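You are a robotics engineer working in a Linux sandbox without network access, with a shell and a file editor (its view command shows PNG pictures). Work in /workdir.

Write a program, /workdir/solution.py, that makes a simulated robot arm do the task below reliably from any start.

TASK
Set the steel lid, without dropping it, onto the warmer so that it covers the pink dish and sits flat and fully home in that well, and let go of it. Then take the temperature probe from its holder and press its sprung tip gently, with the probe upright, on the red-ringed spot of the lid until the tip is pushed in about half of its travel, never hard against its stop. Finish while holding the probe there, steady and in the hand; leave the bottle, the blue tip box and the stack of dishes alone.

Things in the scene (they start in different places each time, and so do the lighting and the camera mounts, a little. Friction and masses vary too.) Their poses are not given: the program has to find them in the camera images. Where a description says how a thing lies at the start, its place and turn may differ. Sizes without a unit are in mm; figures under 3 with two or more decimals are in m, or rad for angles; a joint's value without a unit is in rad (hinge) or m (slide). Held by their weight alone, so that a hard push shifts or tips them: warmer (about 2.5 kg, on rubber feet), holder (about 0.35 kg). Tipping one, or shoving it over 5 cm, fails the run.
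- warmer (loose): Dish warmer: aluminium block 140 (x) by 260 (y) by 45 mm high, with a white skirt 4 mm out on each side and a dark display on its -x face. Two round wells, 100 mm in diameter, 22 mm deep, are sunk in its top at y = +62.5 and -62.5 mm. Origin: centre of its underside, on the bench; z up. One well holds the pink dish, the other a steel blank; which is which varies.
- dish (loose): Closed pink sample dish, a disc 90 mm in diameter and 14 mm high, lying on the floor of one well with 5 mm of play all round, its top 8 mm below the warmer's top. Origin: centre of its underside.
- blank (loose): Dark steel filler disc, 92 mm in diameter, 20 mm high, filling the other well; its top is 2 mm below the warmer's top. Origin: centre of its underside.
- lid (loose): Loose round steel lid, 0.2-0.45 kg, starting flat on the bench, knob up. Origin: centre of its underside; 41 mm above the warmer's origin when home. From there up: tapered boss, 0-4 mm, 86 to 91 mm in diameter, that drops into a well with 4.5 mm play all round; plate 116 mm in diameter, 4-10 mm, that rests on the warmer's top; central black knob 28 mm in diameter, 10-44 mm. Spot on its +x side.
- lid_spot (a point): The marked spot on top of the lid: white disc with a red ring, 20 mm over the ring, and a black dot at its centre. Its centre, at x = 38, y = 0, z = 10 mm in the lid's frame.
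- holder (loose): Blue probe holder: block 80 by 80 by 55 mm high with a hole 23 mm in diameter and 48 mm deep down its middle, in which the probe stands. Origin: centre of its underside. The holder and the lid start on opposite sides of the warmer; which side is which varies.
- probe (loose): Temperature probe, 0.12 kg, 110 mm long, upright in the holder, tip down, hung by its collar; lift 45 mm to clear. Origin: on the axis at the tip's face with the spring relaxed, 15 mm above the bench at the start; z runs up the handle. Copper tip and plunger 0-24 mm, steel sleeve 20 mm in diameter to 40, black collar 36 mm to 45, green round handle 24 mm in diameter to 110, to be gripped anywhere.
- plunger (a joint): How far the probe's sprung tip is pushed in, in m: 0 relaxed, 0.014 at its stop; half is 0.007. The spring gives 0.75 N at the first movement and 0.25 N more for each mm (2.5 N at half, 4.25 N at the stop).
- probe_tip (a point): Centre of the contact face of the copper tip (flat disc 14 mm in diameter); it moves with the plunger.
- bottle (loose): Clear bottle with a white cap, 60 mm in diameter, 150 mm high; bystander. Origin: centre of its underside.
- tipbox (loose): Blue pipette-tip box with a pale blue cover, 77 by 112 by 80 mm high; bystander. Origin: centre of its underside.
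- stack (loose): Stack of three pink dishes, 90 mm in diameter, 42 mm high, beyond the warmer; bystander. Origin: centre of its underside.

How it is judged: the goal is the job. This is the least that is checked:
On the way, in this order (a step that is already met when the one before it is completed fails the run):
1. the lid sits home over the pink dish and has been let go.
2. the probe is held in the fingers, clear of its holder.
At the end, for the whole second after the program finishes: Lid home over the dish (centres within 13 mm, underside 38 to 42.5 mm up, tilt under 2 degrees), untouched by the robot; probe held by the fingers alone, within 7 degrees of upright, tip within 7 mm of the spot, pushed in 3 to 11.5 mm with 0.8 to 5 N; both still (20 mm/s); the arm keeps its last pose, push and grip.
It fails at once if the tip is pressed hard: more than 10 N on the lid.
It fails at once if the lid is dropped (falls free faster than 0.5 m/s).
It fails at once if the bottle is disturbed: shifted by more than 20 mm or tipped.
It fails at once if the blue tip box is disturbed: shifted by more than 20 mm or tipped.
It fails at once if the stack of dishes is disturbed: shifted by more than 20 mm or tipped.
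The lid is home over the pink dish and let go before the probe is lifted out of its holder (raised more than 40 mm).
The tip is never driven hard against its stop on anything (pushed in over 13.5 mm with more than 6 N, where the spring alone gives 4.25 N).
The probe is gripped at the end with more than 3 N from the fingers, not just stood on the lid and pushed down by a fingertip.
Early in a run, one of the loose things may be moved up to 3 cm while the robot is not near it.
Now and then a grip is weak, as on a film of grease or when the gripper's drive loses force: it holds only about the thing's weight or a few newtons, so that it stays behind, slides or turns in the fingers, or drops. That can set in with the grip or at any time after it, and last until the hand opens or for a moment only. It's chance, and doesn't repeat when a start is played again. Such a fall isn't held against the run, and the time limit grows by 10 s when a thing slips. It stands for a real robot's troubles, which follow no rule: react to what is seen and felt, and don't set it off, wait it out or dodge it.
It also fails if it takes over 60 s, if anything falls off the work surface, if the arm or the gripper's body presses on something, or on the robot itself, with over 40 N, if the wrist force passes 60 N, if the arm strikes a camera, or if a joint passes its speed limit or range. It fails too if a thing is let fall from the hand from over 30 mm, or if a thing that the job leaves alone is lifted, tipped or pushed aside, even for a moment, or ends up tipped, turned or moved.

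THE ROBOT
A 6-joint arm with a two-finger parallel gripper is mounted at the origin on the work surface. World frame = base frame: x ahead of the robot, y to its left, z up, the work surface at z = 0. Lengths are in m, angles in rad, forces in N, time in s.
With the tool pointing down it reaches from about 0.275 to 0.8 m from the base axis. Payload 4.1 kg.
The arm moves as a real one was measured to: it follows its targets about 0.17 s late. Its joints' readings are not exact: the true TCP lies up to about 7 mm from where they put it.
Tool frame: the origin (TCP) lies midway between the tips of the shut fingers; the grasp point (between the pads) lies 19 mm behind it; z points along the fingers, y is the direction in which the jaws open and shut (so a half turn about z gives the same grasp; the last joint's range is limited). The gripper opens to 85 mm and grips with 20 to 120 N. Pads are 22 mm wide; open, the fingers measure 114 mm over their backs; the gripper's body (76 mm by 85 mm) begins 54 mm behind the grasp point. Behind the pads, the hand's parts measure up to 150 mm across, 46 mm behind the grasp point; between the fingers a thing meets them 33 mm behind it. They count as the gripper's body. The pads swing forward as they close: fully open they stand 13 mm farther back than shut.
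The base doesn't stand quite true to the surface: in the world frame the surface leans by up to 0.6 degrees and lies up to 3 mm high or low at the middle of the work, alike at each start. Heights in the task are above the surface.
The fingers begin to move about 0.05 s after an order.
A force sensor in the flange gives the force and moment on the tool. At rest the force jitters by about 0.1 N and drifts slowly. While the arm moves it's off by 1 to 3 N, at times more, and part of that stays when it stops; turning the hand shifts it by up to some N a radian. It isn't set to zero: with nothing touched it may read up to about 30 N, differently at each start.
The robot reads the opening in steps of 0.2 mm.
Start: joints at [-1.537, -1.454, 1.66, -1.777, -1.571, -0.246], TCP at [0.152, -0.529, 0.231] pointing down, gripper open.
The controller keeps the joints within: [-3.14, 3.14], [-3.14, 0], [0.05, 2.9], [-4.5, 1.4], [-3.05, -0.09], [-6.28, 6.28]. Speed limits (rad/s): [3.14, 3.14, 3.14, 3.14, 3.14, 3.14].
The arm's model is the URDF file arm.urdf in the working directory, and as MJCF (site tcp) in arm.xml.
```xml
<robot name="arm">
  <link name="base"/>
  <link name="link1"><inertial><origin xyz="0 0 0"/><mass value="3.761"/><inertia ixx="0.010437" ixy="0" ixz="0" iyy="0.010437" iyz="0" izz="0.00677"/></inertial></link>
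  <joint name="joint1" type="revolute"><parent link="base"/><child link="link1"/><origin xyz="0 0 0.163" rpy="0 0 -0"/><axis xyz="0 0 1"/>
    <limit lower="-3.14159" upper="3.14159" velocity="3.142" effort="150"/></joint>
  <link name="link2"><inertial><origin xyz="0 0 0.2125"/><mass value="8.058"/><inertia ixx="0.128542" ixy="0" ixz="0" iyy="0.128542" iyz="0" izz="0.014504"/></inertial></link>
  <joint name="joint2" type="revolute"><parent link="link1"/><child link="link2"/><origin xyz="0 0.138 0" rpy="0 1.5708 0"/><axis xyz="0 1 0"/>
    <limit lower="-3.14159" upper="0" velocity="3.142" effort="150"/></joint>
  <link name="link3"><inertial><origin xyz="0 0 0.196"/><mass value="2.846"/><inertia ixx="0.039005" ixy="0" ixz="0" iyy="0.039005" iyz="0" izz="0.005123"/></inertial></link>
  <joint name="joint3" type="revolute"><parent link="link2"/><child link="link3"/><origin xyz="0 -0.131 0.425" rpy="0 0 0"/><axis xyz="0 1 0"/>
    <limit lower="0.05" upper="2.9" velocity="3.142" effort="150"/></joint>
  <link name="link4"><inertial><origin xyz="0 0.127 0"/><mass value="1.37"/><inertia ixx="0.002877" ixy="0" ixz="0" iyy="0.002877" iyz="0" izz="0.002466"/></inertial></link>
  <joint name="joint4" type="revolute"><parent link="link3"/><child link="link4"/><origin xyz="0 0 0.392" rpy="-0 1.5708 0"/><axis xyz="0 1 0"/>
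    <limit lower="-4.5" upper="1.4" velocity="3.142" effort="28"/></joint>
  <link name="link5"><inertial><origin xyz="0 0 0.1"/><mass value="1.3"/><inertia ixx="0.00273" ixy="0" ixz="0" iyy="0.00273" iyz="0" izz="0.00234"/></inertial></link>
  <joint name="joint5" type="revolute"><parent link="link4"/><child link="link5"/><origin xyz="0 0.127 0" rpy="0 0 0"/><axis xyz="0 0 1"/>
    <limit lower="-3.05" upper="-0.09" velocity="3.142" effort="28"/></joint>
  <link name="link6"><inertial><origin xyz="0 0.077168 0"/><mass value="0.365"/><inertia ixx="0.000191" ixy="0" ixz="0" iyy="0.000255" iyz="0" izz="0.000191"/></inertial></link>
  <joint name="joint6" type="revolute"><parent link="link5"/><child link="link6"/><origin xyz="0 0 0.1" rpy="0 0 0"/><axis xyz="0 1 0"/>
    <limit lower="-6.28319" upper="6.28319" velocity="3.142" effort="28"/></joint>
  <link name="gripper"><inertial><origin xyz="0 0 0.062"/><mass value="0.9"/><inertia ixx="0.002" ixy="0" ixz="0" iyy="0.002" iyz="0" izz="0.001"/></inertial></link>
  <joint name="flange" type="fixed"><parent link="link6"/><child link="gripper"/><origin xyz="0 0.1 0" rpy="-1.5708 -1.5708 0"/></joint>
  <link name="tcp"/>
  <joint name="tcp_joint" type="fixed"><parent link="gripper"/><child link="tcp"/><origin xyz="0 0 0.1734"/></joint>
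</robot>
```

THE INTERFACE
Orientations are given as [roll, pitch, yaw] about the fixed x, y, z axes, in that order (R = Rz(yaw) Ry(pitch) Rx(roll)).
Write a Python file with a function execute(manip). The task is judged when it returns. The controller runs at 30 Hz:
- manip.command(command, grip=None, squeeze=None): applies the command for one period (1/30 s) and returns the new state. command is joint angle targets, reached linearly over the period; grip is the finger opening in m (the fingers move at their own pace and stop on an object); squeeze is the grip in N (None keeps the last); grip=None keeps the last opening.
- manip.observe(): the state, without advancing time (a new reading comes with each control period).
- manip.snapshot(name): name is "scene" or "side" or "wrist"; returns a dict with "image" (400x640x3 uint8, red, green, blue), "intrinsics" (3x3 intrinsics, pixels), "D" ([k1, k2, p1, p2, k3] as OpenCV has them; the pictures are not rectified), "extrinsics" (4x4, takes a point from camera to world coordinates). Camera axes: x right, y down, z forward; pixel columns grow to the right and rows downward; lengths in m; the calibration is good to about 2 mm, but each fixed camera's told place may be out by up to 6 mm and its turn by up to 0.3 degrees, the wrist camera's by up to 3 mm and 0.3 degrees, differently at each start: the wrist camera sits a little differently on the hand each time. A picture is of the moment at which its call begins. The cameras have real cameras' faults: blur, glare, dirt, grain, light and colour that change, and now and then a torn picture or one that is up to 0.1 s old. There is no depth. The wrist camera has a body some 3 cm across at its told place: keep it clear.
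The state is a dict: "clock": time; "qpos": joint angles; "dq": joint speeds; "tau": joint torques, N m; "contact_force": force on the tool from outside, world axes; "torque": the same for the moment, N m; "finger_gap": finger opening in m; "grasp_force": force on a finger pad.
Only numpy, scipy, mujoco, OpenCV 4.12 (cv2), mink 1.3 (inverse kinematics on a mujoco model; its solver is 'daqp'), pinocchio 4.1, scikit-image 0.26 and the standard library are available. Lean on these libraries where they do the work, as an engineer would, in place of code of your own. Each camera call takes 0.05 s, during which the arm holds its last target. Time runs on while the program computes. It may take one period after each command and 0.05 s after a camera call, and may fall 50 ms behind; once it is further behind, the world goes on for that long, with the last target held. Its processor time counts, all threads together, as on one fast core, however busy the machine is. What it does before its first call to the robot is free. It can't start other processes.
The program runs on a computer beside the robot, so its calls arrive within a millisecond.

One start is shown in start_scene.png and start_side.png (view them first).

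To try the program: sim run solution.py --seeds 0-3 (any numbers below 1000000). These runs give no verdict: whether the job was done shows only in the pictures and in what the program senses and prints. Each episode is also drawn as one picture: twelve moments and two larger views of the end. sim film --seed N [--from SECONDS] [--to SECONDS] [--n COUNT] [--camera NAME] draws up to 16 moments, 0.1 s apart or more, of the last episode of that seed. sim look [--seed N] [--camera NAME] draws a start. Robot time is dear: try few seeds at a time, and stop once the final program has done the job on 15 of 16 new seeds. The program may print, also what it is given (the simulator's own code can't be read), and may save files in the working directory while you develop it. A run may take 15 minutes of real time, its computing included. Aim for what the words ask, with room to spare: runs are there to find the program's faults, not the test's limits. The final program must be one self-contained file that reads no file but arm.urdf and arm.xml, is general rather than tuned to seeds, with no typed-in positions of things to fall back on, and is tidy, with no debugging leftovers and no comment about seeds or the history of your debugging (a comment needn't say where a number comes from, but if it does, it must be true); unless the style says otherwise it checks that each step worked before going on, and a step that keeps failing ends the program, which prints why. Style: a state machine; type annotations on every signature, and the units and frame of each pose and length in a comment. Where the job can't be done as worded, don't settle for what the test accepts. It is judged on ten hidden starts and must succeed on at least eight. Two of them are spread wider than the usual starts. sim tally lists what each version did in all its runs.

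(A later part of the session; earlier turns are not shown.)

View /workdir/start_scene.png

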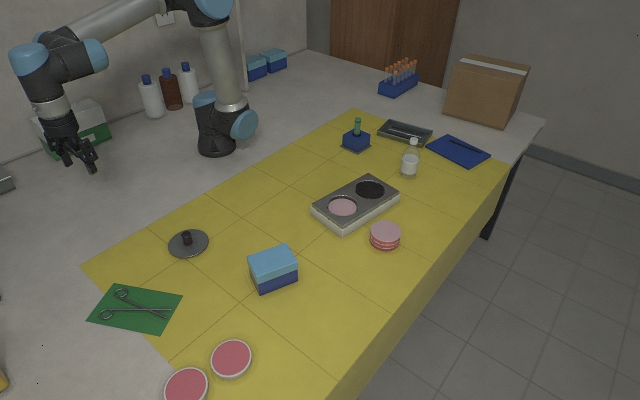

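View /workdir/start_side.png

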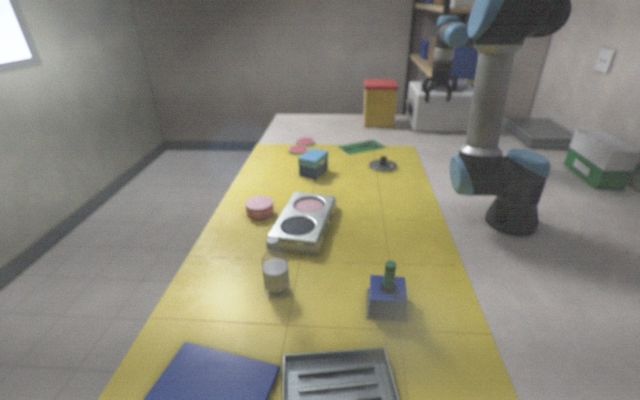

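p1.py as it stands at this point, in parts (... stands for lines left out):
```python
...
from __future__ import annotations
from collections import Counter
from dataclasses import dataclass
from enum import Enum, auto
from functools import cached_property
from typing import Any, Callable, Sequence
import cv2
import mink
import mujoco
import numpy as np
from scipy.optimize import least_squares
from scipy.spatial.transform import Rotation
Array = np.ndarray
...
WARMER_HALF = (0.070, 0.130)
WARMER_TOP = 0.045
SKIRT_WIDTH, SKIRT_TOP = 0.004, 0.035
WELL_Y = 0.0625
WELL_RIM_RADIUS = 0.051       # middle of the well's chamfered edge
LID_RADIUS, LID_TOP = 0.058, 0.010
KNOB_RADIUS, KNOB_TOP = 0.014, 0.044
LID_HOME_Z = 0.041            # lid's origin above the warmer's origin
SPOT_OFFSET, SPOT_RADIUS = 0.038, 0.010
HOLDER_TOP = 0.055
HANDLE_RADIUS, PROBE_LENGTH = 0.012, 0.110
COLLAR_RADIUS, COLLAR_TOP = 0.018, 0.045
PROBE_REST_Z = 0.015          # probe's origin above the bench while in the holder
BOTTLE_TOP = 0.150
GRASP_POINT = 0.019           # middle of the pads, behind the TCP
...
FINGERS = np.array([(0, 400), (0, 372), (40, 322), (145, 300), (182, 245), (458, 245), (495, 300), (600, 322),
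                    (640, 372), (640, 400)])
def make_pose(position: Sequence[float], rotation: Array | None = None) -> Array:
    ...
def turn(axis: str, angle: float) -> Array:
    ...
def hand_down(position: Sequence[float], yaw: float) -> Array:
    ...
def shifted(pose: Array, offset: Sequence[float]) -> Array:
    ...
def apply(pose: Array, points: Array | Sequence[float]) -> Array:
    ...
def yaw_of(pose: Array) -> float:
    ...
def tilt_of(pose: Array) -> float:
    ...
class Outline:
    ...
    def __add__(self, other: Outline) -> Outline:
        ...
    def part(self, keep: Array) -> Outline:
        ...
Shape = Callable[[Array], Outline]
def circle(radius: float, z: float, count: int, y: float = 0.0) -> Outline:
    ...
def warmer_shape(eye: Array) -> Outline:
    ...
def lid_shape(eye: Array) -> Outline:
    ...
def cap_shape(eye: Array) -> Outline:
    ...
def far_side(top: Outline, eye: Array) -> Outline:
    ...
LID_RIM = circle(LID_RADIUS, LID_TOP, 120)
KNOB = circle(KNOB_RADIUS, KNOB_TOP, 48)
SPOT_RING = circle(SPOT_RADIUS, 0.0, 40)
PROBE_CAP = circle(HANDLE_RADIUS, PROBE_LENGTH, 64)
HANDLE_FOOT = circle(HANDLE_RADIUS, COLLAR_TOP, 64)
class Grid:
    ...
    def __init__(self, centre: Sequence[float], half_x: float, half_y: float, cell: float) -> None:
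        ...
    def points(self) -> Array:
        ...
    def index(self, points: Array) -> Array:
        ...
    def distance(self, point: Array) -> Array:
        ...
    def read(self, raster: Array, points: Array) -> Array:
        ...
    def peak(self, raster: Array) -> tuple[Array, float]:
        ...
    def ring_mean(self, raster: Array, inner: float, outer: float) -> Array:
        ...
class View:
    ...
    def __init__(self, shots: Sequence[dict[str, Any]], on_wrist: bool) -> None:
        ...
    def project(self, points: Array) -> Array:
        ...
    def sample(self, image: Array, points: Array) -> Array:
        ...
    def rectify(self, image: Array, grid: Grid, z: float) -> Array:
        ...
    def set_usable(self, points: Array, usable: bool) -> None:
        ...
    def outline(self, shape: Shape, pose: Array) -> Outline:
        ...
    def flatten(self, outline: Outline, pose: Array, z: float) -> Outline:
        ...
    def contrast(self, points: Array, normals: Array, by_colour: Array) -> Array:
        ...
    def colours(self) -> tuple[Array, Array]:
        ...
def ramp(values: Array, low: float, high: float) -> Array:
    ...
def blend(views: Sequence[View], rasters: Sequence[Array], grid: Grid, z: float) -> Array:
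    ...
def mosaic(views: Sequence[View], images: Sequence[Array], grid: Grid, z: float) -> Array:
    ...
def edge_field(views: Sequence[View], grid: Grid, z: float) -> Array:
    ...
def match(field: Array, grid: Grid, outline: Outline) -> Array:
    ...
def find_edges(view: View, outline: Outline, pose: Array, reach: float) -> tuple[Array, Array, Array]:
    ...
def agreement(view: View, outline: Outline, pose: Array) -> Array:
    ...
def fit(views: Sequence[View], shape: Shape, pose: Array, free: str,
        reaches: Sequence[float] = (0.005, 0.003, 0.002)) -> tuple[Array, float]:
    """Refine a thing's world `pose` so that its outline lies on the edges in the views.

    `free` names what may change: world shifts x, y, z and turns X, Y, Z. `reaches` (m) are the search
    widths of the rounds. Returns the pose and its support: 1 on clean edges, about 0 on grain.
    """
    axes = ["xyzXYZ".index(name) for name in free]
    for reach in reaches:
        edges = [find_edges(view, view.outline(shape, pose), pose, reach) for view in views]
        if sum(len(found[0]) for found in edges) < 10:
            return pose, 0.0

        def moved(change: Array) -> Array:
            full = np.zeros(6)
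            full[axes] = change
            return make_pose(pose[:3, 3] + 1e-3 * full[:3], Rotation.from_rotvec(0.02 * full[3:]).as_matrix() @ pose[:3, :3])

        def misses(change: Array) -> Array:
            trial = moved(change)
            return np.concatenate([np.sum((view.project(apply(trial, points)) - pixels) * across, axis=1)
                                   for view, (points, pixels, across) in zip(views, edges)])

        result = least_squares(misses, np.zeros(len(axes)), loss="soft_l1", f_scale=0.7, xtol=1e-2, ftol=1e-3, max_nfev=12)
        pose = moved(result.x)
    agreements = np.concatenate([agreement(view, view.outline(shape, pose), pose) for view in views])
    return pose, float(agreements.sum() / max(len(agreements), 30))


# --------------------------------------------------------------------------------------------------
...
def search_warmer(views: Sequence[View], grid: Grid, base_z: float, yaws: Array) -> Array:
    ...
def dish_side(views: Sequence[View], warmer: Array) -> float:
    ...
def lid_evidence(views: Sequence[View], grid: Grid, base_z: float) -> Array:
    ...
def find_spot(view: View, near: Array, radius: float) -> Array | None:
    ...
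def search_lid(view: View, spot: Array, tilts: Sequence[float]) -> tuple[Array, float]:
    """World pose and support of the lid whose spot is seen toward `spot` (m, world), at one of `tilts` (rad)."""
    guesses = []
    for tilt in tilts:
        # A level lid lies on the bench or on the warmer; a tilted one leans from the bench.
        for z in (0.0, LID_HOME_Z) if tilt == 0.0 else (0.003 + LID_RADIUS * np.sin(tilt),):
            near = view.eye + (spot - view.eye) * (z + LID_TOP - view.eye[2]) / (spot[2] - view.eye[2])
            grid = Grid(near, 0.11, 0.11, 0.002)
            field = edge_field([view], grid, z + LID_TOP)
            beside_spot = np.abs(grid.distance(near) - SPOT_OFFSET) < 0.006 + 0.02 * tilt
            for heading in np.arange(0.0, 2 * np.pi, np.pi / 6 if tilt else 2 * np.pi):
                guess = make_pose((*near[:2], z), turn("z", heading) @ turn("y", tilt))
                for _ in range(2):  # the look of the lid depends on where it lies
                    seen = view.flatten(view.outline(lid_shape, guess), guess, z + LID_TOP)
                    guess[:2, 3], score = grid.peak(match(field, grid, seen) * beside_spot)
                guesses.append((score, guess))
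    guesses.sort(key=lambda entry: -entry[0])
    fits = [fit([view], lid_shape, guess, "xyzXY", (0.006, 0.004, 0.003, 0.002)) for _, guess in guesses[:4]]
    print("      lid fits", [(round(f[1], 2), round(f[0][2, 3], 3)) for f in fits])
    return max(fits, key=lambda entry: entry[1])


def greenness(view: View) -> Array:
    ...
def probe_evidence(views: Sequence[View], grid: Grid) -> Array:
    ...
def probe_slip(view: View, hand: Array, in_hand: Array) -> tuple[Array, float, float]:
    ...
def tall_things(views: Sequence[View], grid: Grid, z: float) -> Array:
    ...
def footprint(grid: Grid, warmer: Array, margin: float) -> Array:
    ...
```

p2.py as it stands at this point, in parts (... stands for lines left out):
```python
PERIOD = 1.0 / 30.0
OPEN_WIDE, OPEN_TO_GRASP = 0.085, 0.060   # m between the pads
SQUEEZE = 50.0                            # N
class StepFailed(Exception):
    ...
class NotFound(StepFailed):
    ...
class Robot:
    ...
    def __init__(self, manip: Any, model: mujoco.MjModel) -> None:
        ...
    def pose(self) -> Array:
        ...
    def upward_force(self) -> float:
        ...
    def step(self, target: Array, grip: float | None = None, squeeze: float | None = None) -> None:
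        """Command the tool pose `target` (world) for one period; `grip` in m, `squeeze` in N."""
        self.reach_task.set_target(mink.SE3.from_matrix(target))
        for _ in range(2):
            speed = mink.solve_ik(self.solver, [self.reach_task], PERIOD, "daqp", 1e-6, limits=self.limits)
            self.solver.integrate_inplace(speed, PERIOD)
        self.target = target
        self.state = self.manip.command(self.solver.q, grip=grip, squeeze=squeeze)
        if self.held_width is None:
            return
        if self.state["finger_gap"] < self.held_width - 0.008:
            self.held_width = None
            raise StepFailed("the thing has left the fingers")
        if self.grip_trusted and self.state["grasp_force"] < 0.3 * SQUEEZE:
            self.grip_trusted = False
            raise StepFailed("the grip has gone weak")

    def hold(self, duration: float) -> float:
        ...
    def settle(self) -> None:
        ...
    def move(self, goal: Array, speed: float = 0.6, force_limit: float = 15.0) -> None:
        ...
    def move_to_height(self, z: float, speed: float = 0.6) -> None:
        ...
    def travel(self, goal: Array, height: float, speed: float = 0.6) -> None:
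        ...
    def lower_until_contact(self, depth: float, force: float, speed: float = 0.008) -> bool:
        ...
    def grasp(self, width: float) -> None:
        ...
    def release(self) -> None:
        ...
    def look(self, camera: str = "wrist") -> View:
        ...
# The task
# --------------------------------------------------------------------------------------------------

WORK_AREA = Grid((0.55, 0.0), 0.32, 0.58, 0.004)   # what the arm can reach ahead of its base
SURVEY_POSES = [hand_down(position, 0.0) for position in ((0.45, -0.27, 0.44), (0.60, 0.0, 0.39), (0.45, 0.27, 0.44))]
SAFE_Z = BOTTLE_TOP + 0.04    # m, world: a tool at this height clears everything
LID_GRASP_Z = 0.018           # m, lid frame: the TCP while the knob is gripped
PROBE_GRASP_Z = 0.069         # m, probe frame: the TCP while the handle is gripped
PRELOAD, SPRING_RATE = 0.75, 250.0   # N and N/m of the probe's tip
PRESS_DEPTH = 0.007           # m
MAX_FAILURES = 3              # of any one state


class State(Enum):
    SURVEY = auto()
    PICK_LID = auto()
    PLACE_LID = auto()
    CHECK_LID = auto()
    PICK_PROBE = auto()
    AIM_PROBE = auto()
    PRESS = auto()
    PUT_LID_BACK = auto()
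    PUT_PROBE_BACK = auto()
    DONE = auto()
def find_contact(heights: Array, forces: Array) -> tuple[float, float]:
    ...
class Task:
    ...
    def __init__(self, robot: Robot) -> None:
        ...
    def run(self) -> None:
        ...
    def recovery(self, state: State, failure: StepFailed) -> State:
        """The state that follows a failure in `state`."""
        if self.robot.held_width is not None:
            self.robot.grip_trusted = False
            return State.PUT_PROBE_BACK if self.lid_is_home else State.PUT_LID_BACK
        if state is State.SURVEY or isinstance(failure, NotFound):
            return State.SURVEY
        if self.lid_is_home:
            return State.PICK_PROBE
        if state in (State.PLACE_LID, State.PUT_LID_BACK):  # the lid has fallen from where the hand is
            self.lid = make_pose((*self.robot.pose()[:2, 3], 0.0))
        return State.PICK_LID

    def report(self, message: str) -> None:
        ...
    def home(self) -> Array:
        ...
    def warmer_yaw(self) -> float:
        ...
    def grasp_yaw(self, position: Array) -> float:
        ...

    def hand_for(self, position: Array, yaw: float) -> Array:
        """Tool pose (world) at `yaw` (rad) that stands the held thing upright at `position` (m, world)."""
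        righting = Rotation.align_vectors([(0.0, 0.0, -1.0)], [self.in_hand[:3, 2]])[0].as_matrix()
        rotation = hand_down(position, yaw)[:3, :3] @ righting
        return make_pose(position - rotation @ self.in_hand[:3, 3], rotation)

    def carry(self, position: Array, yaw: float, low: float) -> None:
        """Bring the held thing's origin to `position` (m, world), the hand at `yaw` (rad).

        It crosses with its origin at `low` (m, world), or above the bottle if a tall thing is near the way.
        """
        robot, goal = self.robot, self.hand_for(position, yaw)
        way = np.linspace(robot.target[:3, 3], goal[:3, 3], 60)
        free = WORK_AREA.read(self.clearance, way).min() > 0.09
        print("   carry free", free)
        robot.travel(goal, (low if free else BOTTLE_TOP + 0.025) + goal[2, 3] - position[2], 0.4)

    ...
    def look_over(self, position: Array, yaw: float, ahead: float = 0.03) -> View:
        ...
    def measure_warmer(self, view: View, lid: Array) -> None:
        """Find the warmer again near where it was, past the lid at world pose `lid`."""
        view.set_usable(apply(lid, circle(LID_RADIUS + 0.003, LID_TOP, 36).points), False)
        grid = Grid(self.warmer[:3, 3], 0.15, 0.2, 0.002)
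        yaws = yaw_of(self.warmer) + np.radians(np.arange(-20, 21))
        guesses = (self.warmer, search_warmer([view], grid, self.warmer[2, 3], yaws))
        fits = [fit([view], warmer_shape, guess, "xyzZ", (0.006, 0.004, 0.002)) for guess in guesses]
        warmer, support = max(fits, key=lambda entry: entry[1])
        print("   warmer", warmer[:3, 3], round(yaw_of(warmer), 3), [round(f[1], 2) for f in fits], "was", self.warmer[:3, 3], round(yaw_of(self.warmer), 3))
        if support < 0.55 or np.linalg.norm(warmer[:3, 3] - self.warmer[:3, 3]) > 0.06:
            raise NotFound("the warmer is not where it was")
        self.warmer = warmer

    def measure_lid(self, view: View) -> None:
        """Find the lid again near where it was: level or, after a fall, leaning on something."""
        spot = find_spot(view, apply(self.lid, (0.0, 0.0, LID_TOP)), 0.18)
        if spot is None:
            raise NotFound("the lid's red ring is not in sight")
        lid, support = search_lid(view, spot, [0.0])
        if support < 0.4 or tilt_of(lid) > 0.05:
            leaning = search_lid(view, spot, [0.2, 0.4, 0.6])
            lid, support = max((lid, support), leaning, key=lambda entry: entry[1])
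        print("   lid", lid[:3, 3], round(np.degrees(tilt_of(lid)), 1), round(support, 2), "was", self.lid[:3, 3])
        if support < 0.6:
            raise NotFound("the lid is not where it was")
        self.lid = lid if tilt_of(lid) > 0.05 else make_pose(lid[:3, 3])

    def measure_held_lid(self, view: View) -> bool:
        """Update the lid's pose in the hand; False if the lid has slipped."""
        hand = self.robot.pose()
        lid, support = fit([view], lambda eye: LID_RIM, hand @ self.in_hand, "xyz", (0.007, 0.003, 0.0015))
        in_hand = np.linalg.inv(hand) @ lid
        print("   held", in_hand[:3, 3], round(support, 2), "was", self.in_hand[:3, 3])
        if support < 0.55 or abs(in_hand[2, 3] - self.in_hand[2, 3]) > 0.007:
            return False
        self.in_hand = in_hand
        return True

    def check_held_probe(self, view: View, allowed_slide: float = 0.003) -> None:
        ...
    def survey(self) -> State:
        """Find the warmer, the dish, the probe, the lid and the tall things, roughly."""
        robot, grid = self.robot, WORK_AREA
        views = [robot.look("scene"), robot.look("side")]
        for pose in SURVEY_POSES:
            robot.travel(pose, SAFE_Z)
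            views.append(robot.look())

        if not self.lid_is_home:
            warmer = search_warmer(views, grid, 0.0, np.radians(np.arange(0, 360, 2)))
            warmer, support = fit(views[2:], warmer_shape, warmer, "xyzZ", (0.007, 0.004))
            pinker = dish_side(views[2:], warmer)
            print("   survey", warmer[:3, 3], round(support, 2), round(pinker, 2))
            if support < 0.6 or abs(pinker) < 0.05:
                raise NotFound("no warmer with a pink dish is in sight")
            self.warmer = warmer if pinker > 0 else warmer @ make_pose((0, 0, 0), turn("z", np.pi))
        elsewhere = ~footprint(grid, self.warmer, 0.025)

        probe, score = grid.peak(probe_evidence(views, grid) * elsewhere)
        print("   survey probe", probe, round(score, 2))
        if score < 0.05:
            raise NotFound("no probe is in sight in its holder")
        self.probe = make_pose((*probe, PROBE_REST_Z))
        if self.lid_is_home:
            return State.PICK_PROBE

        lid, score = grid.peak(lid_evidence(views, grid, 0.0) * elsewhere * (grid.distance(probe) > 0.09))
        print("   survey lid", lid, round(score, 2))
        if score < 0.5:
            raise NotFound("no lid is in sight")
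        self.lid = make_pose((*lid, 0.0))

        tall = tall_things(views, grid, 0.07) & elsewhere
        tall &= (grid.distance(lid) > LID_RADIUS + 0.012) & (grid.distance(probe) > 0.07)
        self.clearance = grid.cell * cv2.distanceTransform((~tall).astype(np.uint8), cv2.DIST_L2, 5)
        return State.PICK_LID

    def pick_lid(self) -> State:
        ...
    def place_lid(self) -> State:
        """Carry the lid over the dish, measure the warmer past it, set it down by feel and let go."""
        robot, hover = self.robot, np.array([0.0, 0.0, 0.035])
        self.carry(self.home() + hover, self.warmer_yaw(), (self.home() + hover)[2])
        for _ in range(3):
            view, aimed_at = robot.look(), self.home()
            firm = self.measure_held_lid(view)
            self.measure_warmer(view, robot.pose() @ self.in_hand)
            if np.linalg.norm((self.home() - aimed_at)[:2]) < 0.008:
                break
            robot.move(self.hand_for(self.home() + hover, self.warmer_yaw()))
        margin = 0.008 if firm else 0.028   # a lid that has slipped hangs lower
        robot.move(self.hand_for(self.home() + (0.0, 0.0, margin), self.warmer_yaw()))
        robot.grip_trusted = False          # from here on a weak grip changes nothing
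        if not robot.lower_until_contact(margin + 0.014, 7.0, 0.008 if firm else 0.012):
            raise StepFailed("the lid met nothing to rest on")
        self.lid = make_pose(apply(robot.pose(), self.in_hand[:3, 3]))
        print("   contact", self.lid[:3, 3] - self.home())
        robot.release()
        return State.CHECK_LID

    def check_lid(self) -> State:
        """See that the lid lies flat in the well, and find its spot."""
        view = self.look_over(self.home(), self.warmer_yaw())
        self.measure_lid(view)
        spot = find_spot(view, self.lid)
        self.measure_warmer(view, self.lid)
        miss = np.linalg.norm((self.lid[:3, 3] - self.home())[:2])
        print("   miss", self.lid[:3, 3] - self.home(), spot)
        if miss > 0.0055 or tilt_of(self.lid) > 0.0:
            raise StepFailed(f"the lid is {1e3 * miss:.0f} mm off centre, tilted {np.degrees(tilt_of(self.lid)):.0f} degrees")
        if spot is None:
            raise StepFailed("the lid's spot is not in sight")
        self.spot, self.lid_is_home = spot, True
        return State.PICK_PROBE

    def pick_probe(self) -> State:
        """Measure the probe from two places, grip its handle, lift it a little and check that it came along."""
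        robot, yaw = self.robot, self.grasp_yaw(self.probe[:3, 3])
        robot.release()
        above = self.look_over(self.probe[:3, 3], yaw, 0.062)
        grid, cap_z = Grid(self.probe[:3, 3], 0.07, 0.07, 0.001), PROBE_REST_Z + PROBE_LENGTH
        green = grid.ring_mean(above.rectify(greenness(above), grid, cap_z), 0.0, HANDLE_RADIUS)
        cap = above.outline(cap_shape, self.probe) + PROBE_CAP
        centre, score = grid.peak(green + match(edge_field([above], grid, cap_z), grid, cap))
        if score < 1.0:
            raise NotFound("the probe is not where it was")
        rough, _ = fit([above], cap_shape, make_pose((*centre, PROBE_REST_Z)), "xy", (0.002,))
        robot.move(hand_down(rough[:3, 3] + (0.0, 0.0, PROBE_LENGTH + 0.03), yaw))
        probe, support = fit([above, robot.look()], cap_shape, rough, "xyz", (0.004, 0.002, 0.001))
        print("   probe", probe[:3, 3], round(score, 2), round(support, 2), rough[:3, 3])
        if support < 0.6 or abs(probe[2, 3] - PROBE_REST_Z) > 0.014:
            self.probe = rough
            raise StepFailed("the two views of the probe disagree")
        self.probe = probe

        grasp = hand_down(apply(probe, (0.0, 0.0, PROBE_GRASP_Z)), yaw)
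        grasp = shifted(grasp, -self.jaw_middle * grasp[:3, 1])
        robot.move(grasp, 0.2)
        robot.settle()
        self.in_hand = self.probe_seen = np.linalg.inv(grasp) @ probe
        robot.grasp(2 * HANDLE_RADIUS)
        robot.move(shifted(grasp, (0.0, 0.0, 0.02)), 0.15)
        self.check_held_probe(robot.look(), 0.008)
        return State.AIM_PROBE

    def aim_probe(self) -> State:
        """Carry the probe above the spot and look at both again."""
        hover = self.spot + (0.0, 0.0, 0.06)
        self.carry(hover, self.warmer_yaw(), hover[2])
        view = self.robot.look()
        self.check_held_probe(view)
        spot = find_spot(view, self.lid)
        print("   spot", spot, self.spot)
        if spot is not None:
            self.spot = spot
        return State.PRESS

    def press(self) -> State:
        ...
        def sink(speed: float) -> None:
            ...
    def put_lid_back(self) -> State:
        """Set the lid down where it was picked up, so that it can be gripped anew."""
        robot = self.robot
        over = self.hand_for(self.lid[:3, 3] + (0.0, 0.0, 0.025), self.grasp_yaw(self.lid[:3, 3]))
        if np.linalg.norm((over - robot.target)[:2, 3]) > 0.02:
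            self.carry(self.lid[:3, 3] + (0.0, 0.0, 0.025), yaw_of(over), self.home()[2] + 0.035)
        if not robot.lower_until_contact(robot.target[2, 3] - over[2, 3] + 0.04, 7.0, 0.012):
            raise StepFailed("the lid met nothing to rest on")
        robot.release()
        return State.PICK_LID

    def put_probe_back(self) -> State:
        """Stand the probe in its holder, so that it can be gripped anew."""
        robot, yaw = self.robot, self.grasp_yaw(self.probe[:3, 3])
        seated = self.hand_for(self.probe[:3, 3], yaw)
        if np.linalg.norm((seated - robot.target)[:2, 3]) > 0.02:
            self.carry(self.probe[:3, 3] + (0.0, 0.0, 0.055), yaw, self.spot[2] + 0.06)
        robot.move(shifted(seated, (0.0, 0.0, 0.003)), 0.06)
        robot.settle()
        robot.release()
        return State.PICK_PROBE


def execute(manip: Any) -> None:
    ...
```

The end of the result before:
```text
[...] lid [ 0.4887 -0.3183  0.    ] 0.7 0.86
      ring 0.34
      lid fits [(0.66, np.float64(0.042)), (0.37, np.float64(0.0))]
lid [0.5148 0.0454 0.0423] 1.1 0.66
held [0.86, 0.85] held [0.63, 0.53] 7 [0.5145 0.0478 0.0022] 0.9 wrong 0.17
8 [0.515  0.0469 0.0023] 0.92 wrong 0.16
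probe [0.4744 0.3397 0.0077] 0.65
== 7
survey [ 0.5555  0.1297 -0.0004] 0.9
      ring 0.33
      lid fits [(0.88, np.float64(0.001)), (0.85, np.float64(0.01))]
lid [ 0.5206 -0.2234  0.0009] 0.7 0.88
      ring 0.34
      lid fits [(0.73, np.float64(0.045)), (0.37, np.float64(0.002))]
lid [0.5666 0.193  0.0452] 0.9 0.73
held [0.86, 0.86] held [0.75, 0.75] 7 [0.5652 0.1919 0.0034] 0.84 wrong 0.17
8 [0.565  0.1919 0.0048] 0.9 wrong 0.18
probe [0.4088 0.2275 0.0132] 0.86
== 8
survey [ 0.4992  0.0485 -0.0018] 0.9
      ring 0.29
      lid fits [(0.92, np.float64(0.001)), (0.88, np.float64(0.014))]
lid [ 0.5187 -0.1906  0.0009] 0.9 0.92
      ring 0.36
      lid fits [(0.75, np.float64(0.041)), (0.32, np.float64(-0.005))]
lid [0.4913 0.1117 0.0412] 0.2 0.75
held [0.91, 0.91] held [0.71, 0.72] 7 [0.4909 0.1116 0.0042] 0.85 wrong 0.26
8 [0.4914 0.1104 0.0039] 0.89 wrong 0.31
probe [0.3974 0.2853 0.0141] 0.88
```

```bash
cd /workdir; python3 - <<'E'
s=open('p1.py').read()
def rep(a,b):
    global s
    assert a in s,a
    s=s.replace(a,b)
rep('''        result = least_squares(misses, np.zeros(len(axes)), loss="soft_l1", f_scale=0.7, xtol=1e-2, ftol=1e-3, max_nfev=12)
''','''        result = least_squares(misses, np.zeros(len(axes)), loss="soft_l1", f_scale=0.7, x_scale=4.0, ftol=1e-3,
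                               max_nfev=12)
''')
rep('''    print("      lid fits", [(round(f[1], 2), round(f[0][2, 3], 3)) for f in fits])
    return max(fits, key=lambda entry: entry[1])''','''    print("      lid fits", [(round(f[1], 2), round(float(f[0][2, 3]), 3), round(np.degrees(tilt_of(f[0])).item(), 1)) for f in fits])
    lid, _ = max(fits, key=lambda entry: entry[1])
    if tilt_of(lid) < 0.09:  # too little to be told from level
        return fit([view], lid_shape, make_pose(lid[:3, 3]), "xyz", (0.003, 0.002, 0.002))
    return fit([view], lid_shape, lid, "xyzXY", (0.003, 0.002, 0.002))''')
open('p1.py','w').write(s)
s=open('p2.py').read()
rep("support < 0.4 or tilt_of(lid) > 0.05","support < 0.5 or tilt_of(lid) > 0.0")
rep('''        if support < 0.6:
            raise NotFound("the lid is not where it was")
        self.lid = lid if tilt_of(lid) > 0.05 else make_pose(lid[:3, 3])''','''        if support < 0.4:
            raise NotFound("the lid is not where it was")
        self.lid = lid''')
rep("support < 0.55 or np.linalg.norm(warmer","support < 0.5 or np.linalg.norm(warmer")
rep("support < 0.55 or abs(in_hand","support < 0.35 or abs(in_hand")
rep("support < 0.6 or abs(pinker)","support < 0.5 or abs(pinker)")
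rep("support < 0.6 or abs(probe","support < 0.35 or abs(probe")
rep("< 0.3 * SQUEEZE","< 0.6 * SQUEEZE")
rep("PROBE_GRASP_Z = 0.069","PROBE_GRASP_Z = 0.071")
rep("find_spot(view, self.lid)\n        self.measure_warmer","find_spot(view, apply(self.lid, (0.0, 0.0, LID_TOP)), SPOT_OFFSET + 0.006)\n        self.measure_warmer")
rep("find_spot(view, self.lid)","find_spot(view, self.spot, 0.012)")
rep('''    def carry(self, position: Array, yaw: float, low: float) -> None:''','''    def carry(self, position: Array, yaw: float) -> None:''')
rep('''        It crosses with its origin at `low` (m, world), or above the bottle if a tall thing is near the way.''','''        It crosses low, just above the warmer or the knob, unless a tall thing stands near the way.''')
rep('''        free = WORK_AREA.read(self.clearance, way).min() > 0.09
''','''        if self.lid_is_home:
            low, free = self.spot[2] + PROBE_HOVER, WORK_AREA.read(self.clearance, way).min() > 0.045
        else:
            beside_probe = np.linalg.norm(way[:, :2] - self.probe[:2, 3], axis=1) - HANDLE_RADIUS
            low = self.home()[2] + LID_HOVER
            free = np.minimum(WORK_AREA.read(self.clearance, way), beside_probe).min() > 0.09
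''')
rep("PRELOAD, SPRING","LID_HOVER = 0.035             # m above its home at which the lid is carried\nPROBE_HOVER = 0.055           # m above the spot at which the tip is carried\nPRELOAD, SPRING")
a=s.index('        robot, hover = self.robot, np.array([0.0, 0.0, 0.035])');b=s.index('        margin = 0.008')
s=s[:a]+'''        robot = self.robot
        for _ in range(2):
            # Held short of the warmer's middle, the lid leaves both wells in sight.
            middle, outward = self.warmer[:3, 3], hand_down((0, 0, 0), self.warmer_yaw())[:3, 0]
            self.carry(middle - 0.045 * outward + (0.0, 0.0, LID_HOME_Z + LID_HOVER), self.warmer_yaw())
            view = robot.look()
            firm = self.measure_held_lid(view)
            self.measure_warmer(view, robot.pose() @ self.in_hand)
            if np.linalg.norm(self.warmer[:3, 3] - middle) < 0.02:
                break
        robot.move(self.hand_for(self.home() + (0.0, 0.0, LID_HOVER - 0.005), self.warmer_yaw()))
'''+s[b:]
rep('''        hover = self.spot + (0.0, 0.0, 0.06)
        self.carry(hover, self.warmer_yaw(), hover[2])''','''        self.carry(self.spot + (0.0, 0.0, PROBE_HOVER), self.warmer_yaw())''')
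rep("yaw_of(over), self.home()[2] + 0.035)","yaw_of(over))")
rep('''        seated = self.hand_for(self.probe[:3, 3], yaw)
        if np.linalg.norm((seated - robot.target)[:2, 3]) > 0.02:
            self.carry(self.probe[:3, 3] + (0.0, 0.0, 0.055), yaw, self.spot[2] + 0.06)
        robot.move(shifted(seated, (0.0, 0.0, 0.003)), 0.06)
        robot.settle()
''','''        over_hole = self.probe[:3, 3] + (0.0, 0.0, HOLDER_TOP - PROBE_REST_Z + 0.008)
        if apply(robot.target, self.in_hand[:3, 3])[2] > over_hole[2] - 0.008:
            self.carry(over_hole + (0.0, 0.0, 0.03), yaw)  # leaves room for a probe that has slid
            seen, slide, swing = probe_slip(robot.look(), robot.pose(), self.probe_seen)
            if abs(slide) > 0.003 or abs(swing) > np.radians(2.0):
                self.in_hand = self.probe_seen = seen
            robot.move(self.hand_for(over_hole, yaw))
        seated = self.hand_for(self.probe[:3, 3] + (0.0, 0.0, 0.004), yaw)
        robot.move(seated, 0.05, 8.0)
        robot.settle()
''')
rep('''            return State.PUT_PROBE_BACK if self.lid_is_home else State.PUT_LID_BACK
''','''            if self.lid_is_home:
                return State.PUT_PROBE_BACK
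            here = self.robot.target[:2, 3]
            nearer_home = np.linalg.norm(here - self.home()[:2]) < np.linalg.norm(here - self.lid[:2, 3])
            go_on = state is State.PLACE_LID and nearer_home and not isinstance(failure, NotFound)
            return State.PLACE_LID if go_on else State.PUT_LID_BACK
''')
rep('''        if np.linalg.norm((over - robot.target)[:2, 3]) > 0.02:
            self.carry(self.lid[:3, 3] + (0.0, 0.0, 0.025), yaw_of(over))
        if not robot.lower_until_contact(robot.target[2, 3] - over[2, 3] + 0.04, 7.0, 0.012):''','''        if np.linalg.norm((over - robot.target)[:2, 3]) > 0.02:
            self.carry(self.lid[:3, 3] + (0.0, 0.0, 0.025), yaw_of(over))
        elif robot.target[2, 3] > over[2, 3]:
            robot.move(over)
        if not robot.lower_until_contact(0.04, 7.0, 0.012):''')
open('p2.py','w').write(s)
E
cat p1.py p2.py wrap.py > dev.py; time sim run dev.py --seeds 9-16 | grep -v -e drawn -e ring -e printed
```

```text
seed 9: ran (36.23 s, 0.99 s of it while the program computed)
  peaks (forces smoothed over 0.04 s; joint_speed as a share of its limit): {'wrist_N': 9.17, 'joint_speed': 0.38}
      0.0 s  SURVEY
       survey [ 0.6395 -0.0671  0.0012] 0.88 -0.19
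       survey probe [0.45  0.352] 0.31
       survey lid [ 0.546 -0.4  ] 1.17
      5.6 s  PICK_LID
          lid fits [(0.9, 0.002, 0.6), (0.83, 0.019, 4.1)]
       lid [ 0.5437 -0.4005  0.0019] 0.0 0.9 was [ 0.546 -0.4    0.   ]
       held [-0.0019  0.0011  0.0148] 0.87 was [0.    0.    0.018]
     11.6 s  PLACE_LID
       carry free False
       held [-0.0017  0.0011  0.0151] 0.82 was [-0.0019  0.0011  0.0148]
       warmer [ 0.6357 -0.0682  0.0061] -3.001 [0.79, 0.55] was [ 0.6395 -0.0671  0.0012] -3.003
       contact [ 0.0004 -0.0001 -0.0061]
     19.1 s  CHECK_LID
          lid fits [(0.84, 0.043, 0.5), (0.28, 0.001, 5.2)]
       lid [ 0.6464 -0.1318  0.0429] 0.0 0.84 was [ 0.6448 -0.1302  0.041 ]
       warmer [ 0.638  -0.0674  0.0052] -3.003 [0.91, 0.91] was [ 0.6357 -0.0682  0.0061] -3.001
       miss [-0.0002 -0.0025 -0.0033] [ 0.6342 -0.1689  0.0529]
     20.4 s  PICK_PROBE
       probe [0.4481 0.3536 0.0128] 1.91 0.87 [0.4482 0.3537 0.015 ]
          slip -0.003999999999999993 -1.5000000000000002 0.3871856
     26.0 s  AIM_PROBE
       carry free True
          slip -0.0009999999999999905 1.0 0.61507744
       spot [ 0.6338 -0.1686  0.0529] [ 0.6342 -0.1689  0.0529]
     29.7 s  PRESS
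          slip 1.0408340855860843e-17 0.0 0.59396714
       press -0.0017494105876485477 -0.2952299790629258 2.2250240281564206 -0.0079917972292039
     34.9 s  DONE
    rec 11
seed 10: ran (32.78 s, 0.82 s of it while the program computed)
  peaks (forces smoothed over 0.04 s; joint_speed as a share of its limit): {'wrist_N': 8.31, 'joint_speed': 0.35}
      0.0 s  SURVEY
       survey [0.6968 0.0469 0.0007] 0.86 0.22
       survey probe [0.558 0.316] 0.7
       survey lid [ 0.522 -0.244] 0.94
      5.5 s  PICK_LID
          lid fits [(0.89, -0.001, 0.1), (0.88, 0.006, 1.3)]
       lid [ 0.5253 -0.2536 -0.0008] 0.0 0.89 was [ 0.522 -0.244  0.   ]
       held [-0.001  -0.0016  0.0183] 0.88 was [ 0.    -0.     0.018]
     10.9 s  PLACE_LID
       carry free True
       held [-0.0009 -0.0016  0.0168] 0.72 was [-0.001  -0.0016  0.0183]
       warmer [0.6951 0.0458 0.0033] 2.961 [0.83, 0.83] was [0.6968 0.0469 0.0007] 2.963
       contact [ 0.0003  0.     -0.0028]
     16.9 s  CHECK_LID
          lid fits [(0.71, 0.042, 1.2), (0.27, 0.001, 8.1)]
       lid [ 0.6846 -0.0149  0.0416] 0.0 0.71 was [ 0.6842 -0.0157  0.0416]
       warmer [0.6966 0.0461 0.0029] 2.967 [0.91, 0.91] was [0.6951 0.0458 0.0033] 2.961
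       miss [-0.0011  0.0005 -0.0022] [0.6741 0.0224 0.0516]
     18.2 s  PICK_PROBE
       probe [0.5562 0.3194 0.0097] 1.75 0.79 [0.5567 0.3193 0.015 ]
          slip -0.004999999999999994 1.5000000000000002 0.6906084
     23.4 s  AIM_PROBE
       carry free True
          slip 0.0005000000000000109 -0.5 0.7757454
       spot [0.6739 0.0219 0.0516] [0.6741 0.0224 0.0516]
     26.1 s  PRESS
          slip -0.00049999999999999 0.0 0.7769631
       press -0.004541114534738641 -0.07145603911318776 2.6070591689419755 -0.007299528874710179
     31.5 s  DONE
    rec 9
seed 11: ran (47.98 s, 1.15 s of it while the program computed)
  peaks (forces smoothed over 0.04 s; joint_speed as a share of its limit): {'wrist_N': 9.97, 'joint_speed': 0.6}
      0.0 s  SURVEY
       survey [ 0.472  -0.1203 -0.0028] 0.88 0.18
       survey probe [ 0.614 -0.324] 0.76
       survey lid [0.374 0.252] 1.05
      5.4 s  PICK_LID
          lid fits [(0.93, -0.002, 0.2), (0.85, 0.01, 1.8)]
       lid [ 0.3735  0.2548 -0.0021] 0.0 0.93 was [0.374 0.252 0.   ]
       held [-0.      0.0008  0.0169] 0.92 was [0.    0.    0.018]
     10.2 s  PLACE_LID
       carry free True
       held [0.0002 0.0008 0.0171] 0.71 was [-0.      0.0008  0.0169]
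       warmer [ 0.4712 -0.1193  0.0035] -0.232 [0.77, 0.59] was [ 0.472  -0.1203 -0.0028] -0.231
       contact [ 0.0002 -0.0001 -0.0033]
     16.4 s  CHECK_LID
          lid fits [(0.81, 0.04, 0.4), (0.44, -0.004, 2.2)]
       lid [ 0.4861 -0.0591  0.04  ] 0.0 0.81 was [ 0.4858 -0.0586  0.0412]
       warmer [ 0.4732 -0.1196  0.003 ] -0.246 [0.9, 0.9] was [ 0.4712 -0.1193  0.0035] -0.232
       miss [-0.0023 -0.0001 -0.004 ] [ 0.5127 -0.0311  0.05  ]
     17.6 s  PICK_PROBE
       probe [ 0.6147 -0.3278  0.0141] 1.83 0.83 [ 0.6149 -0.3277  0.015 ]
     23.1 s  PICK_PROBE failed: the grip has gone weak
     23.1 s  PUT_PROBE_BACK
     24.1 s  PICK_PROBE
       probe [ 0.6144 -0.3287  0.0145] 1.85 0.84 [ 0.6146 -0.3287  0.015 ]
          slip -0.0029999999999999923 -0.5 0.751211
     28.7 s  AIM_PROBE
       carry free True
     30.0 s  AIM_PROBE failed: the grip has gone weak
     30.0 s  PUT_PROBE_BACK
       carry free True
          slip 0.004000000000000014 -0.5 0.7840675
     33.8 s  PICK_PROBE
       probe [ 0.6145 -0.3284  0.0143] 1.84 0.86 [ 0.6146 -0.3284  0.015 ]
          slip -0.0029999999999999923 0.0 0.7806532
     38.4 s  AIM_PROBE
       carry free True
          slip -0.00049999999999999 0.0 0.80131376
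       spot [ 0.5116 -0.0311  0.05  ] [ 0.5127 -0.0311  0.05  ]
     41.3 s  PRESS
          slip 1.0408340855860843e-17 0.0 0.804391
       press -0.0011364501112066383 -0.13999718178046283 2.261678611853326 -0.008200000000000235
     46.7 s  DONE
    rec 12
seed 12: ran (32.94 s, 0.94 s of it while the program computed)
  peaks (forces smoothed over 0.04 s; joint_speed as a share of its limit): {'wrist_N': 5.98, 'joint_speed': 0.4}
      0.0 s  SURVEY
       survey [0.6259 0.1003 0.0017] 0.88 -0.23
       survey probe [0.49  0.308] 0.74
       survey lid [ 0.43  -0.364] 0.86
      5.5 s  PICK_LID
          lid fits [(0.88, 0.003, 0.3), (0.84, 0.01, 2.3)]
       lid [ 0.4189 -0.3629  0.0032] 0.0 0.88 was [ 0.43  -0.364  0.   ]
       held [-0.0011  0.      0.0155] 0.88 was [0.    0.    0.018]
     11.2 s  PLACE_LID
       carry free True
       held [-0.0009 -0.0003  0.0161] 0.78 was [-0.0011  0.      0.0155]
       warmer [0.6248 0.0988 0.0068] 2.986 [0.83, 0.51] was [0.6259 0.1003 0.0017] 2.976
       contact [ 0.0001  0.     -0.0022]
     17.8 s  CHECK_LID
          lid fits [(0.79, 0.044, 0.2), (0.22, -0.018, 7.0)]
       lid [0.6161 0.0377 0.0435] 0.0 0.78 was [0.6152 0.0371 0.0456]
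       warmer [0.626  0.0992 0.0066] 2.979 [0.88, 0.88] was [0.6248 0.0988 0.0068] 2.986
       miss [ 0.0002  0.0002 -0.0041] [0.6253 0.0754 0.0535]
     19.1 s  PICK_PROBE
       probe [0.4871 0.3088 0.0153] 1.88 0.85 [0.4872 0.3089 0.015 ]
          slip -0.0029999999999999923 1.0 0.77821696
     24.1 s  AIM_PROBE
       carry free True
          slip 0.0005000000000000109 0.0 0.7760408
       spot [0.6245 0.075  0.0535] [0.6253 0.0754 0.0535]
     26.7 s  PRESS
          slip -0.00049999999999999 0.0 0.7537885
       press -0.0013009133162425607 0.005788460591292122 2.487912350121459 -0.007296156972903714
     31.6 s  DONE
    rec 10
seed 13: ran (32.75 s, 0.92 s of it while the program computed)
  peaks (forces smoothed over 0.04 s; joint_speed as a share of its limit): {'wrist_N': 8.11, 'joint_speed': 0.45}
      0.0 s  SURVEY
       survey [0.6355 0.0918 0.0019] 0.9 -0.17
       survey probe [ 0.478 -0.424] 0.69
       survey lid [0.47  0.272] 1.21
      5.4 s  PICK_LID
          lid fits [(0.93, -0.0, 0.4), (0.83, 0.01, 5.0)]
       lid [ 0.4655  0.271  -0.    ] 0.0 0.93 was [0.47  0.272 0.   ]
       held [-0.0011  0.0016  0.0155] 0.92 was [ 0.    -0.     0.018]
     10.2 s  PLACE_LID
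       carry free True
       held [-0.0008  0.0018  0.0153] 0.88 was [-0.0011  0.0016  0.0155]
       warmer [0.6316 0.0915 0.0063] -0.121 [0.82, 0.83] was [0.6355 0.0918 0.0019] -0.122
       contact [ 0.0002  0.     -0.0024]
     15.6 s  CHECK_LID
          lid fits [(0.77, 0.042, 0.5), (0.42, 0.019, 21.9)]
       lid [0.6402 0.154  0.0417] 0.0 0.77 was [0.6393 0.1536 0.0449]
       warmer [0.6337 0.0912 0.0051] -0.123 [0.94, 0.94] was [0.6316 0.0915 0.0063] -0.121
       miss [-0.0012  0.0008 -0.0044] [0.6658 0.183  0.0517]
     16.9 s  PICK_PROBE
       probe [ 0.4729 -0.4286  0.0182] 1.91 0.85 [ 0.4725 -0.4288  0.015 ]
          slip -0.0029999999999999923 0.0 0.77055484
     22.7 s  AIM_PROBE
       carry free True
          slip 0.0010000000000000113 -0.5 0.5100206
       spot [0.6643 0.1826 0.0517] [0.6658 0.183  0.0517]
     26.8 s  PRESS
          slip 1.0408340855860843e-17 0.5 0.52681637
       press 0.0008301630808039834 -0.21613482509166815 2.7000387094685268 -0.007300000000000209
     31.4 s  DONE
    rec 13
seed 14: ran (37.47 s, 0.92 s of it while the program computed)
  peaks (forces smoothed over 0.04 s; joint_speed as a share of its limit): {'wrist_N': 11.29, 'joint_speed': 0.38}
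      0.0 s  SURVEY
       survey [ 0.5181  0.0228 -0.0014] 0.9 0.2
       survey probe [ 0.434 -0.412] 0.68
       survey lid [0.574 0.248] 1.19
      5.4 s  PICK_LID
          lid fits [(0.87, -0.0, 0.1), (0.67, 0.029, 1.8)]
       lid [ 0.5711  0.2464 -0.0001] 0.0 0.87 was [0.574 0.248 0.   ]
      9.7 s  PICK_LID failed: the grip has gone weak
      9.7 s  PUT_LID_BACK
     11.4 s  PICK_LID
          lid fits [(0.86, 0.0, 0.2), (0.83, 0.017, 3.3)]
       lid [0.5713 0.2494 0.0003] 0.0 0.87 was [ 0.5711  0.2464 -0.0001]
       held [-0.0008  0.0007  0.0151] 0.85 was [ 0.    -0.     0.018]
     15.8 s  PLACE_LID
       carry free True
       held [-0.0004  0.0007  0.0161] 0.82 was [-0.0008  0.0007  0.0151]
       warmer [0.5167 0.0205 0.0039] 0.174 [0.77, 0.54] was [ 0.5181  0.0228 -0.0014] 0.176
       contact [ 0.0002 -0.     -0.0012]
     21.2 s  CHECK_LID
          lid fits [(0.87, 0.042, 0.3), (0.48, 0.021, 5.8)]
       lid [0.5069 0.0825 0.0418] 0.0 0.86 was [0.5061 0.082  0.0437]
       warmer [0.5178 0.0216 0.0044] 0.175 [0.9, 0.89] was [0.5167 0.0205 0.0039] 0.174
       miss [-0.     -0.0007 -0.0036] [0.4996 0.0446 0.0518]
     22.4 s  PICK_PROBE
       probe [ 0.4286 -0.4173  0.017 ] 1.9 0.84 [ 0.4284 -0.4174  0.015 ]
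          slip -0.0029999999999999923 0.0 0.7714064
     27.9 s  AIM_PROBE
       carry free True
          slip 0.0010000000000000113 -0.5 0.76775056
       spot [0.4993 0.0448 0.0518] [0.4996 0.0446 0.0518]
     31.2 s  PRESS
          slip -0.00049999999999999 0.0 0.77175
       press 0.0008461167413456039 -0.2143330889151227 2.3475992227848534 -0.008100000000000232
     36.2 s  DONE
    rec 15
seed 15: ran (31.23 s, 0.9 s of it while the program computed)
  peaks (forces smoothed over 0.04 s; joint_speed as a share of its limit): {'wrist_N': 8.01, 'joint_speed': 0.5}
      0.0 s  SURVEY
       survey [ 0.4597  0.0652 -0.001 ] 0.9 0.13
       survey probe [ 0.354 -0.26 ] 0.64
       survey lid [0.494 0.336] 0.82
      5.5 s  PICK_LID
          lid fits [(0.94, 0.001, 0.6), (0.89, 0.009, 3.6)]
       lid [0.4973 0.3377 0.0006] 0.0 0.94 was [0.494 0.336 0.   ]
       held [ 0.0002 -0.0027  0.0164] 0.88 was [0.    0.    0.018]
     10.3 s  PLACE_LID
       carry free True
       held [ 0.0007 -0.0028  0.0147] 0.8 was [ 0.0002 -0.0027  0.0164]
       warmer [0.4615 0.0632 0.0046] -0.233 [0.8, 0.81] was [ 0.4597  0.0652 -0.001 ] -0.232
       contact [ 0.0001 -0.     -0.0002]
     15.7 s  CHECK_LID
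          lid fits [(0.85, 0.042, 0.2), (0.49, 0.02, 19.6)]
       lid [0.4761 0.1249 0.0421] 0.0 0.85 was [0.4761 0.1239 0.0454]
       warmer [0.4618 0.0645 0.0047] -0.232 [0.89, 0.89] was [0.4615 0.0632 0.0046] -0.233
       miss [-0.     -0.0004 -0.0035] [0.4831 0.0871 0.0521]
     16.9 s  PICK_PROBE
       probe [ 0.3517 -0.2622  0.0161] 1.93 0.85 [ 0.3517 -0.2621  0.015 ]
          slip -0.0034999999999999927 1.0 0.543085
     22.3 s  AIM_PROBE
       carry free True
          slip 0.0015000000000000117 -2.0 0.45365435
       spot [0.4825 0.0874 0.0521] [0.4831 0.0871 0.0521]
     25.2 s  PRESS
          slip 1.0408340855860843e-17 0.5 0.46677604
       press -0.00014259408246709848 0.32040060100004863 2.493401442085789 -0.00549482645789974
     29.9 s  DONE
    rec 14
seed 16: ran (32.13 s, 0.53 s of it while the program computed)
  peaks (forces smoothed over 0.04 s; joint_speed as a share of its limit): {'wrist_N': 7.55, 'joint_speed': 0.36}
      0.0 s  SURVEY
       survey [ 0.429   0.1    -0.0005] 0.9 -0.17
       survey probe [0.49  0.352] 0.71
       survey lid [ 0.518 -0.388] 1.14
      5.4 s  PICK_LID
          lid fits [(0.85, 0.004, 0.4), (0.82, 0.01, 1.1)]
       lid [ 0.5151 -0.3833  0.0035] 0.0 0.85 was [ 0.518 -0.388  0.   ]
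       held [-0.0009 -0.0002  0.0165] 0.87 was [0.    0.    0.018]
     11.2 s  PLACE_LID
       carry free True
       held [-0.0007  0.0001  0.0169] 0.79 was [-0.0009 -0.0002  0.0165]
       warmer [0.4286 0.1002 0.0054] -0.074 [0.85, 0.51] was [ 0.429   0.1    -0.0005] -0.081
       contact [ 0.0001  0.     -0.0026]
     17.8 s  CHECK_LID
          lid fits [(0.71, 0.043, 0.2), (0.32, -0.002, 7.7)]
       lid [0.4339 0.1635 0.0423] 0.0 0.71 was [0.4333 0.1625 0.0439]
       warmer [0.4301 0.1001 0.0048] -0.082 [0.92, 0.92] was [0.4286 0.1002 0.0054] -0.074
       miss [-0.0013  0.0011 -0.0034] [0.4714 0.1722 0.0523]
     19.1 s  PICK_PROBE
       probe [0.4867 0.356  0.0148] 1.9 0.85 [0.4868 0.3561 0.015 ]
          slip -0.0029999999999999923 0.0 0.8174437
     23.8 s  AIM_PROBE
       carry free True
          slip 1.0408340855860843e-17 0.0 0.82616526
       spot [0.47   0.172  0.0523] [0.4714 0.1722 0.0523]
     26.0 s  PRESS
          slip -0.00049999999999999 0.5 0.8084662
       press -0.0010147443646000287 -0.22352792926778964 2.48057860352292 -0.007400000000000212
     30.8 s  DONE
    rec 16
8 run

real	3m59.111s
user	0m0.050s
sys	0m0.013s
```

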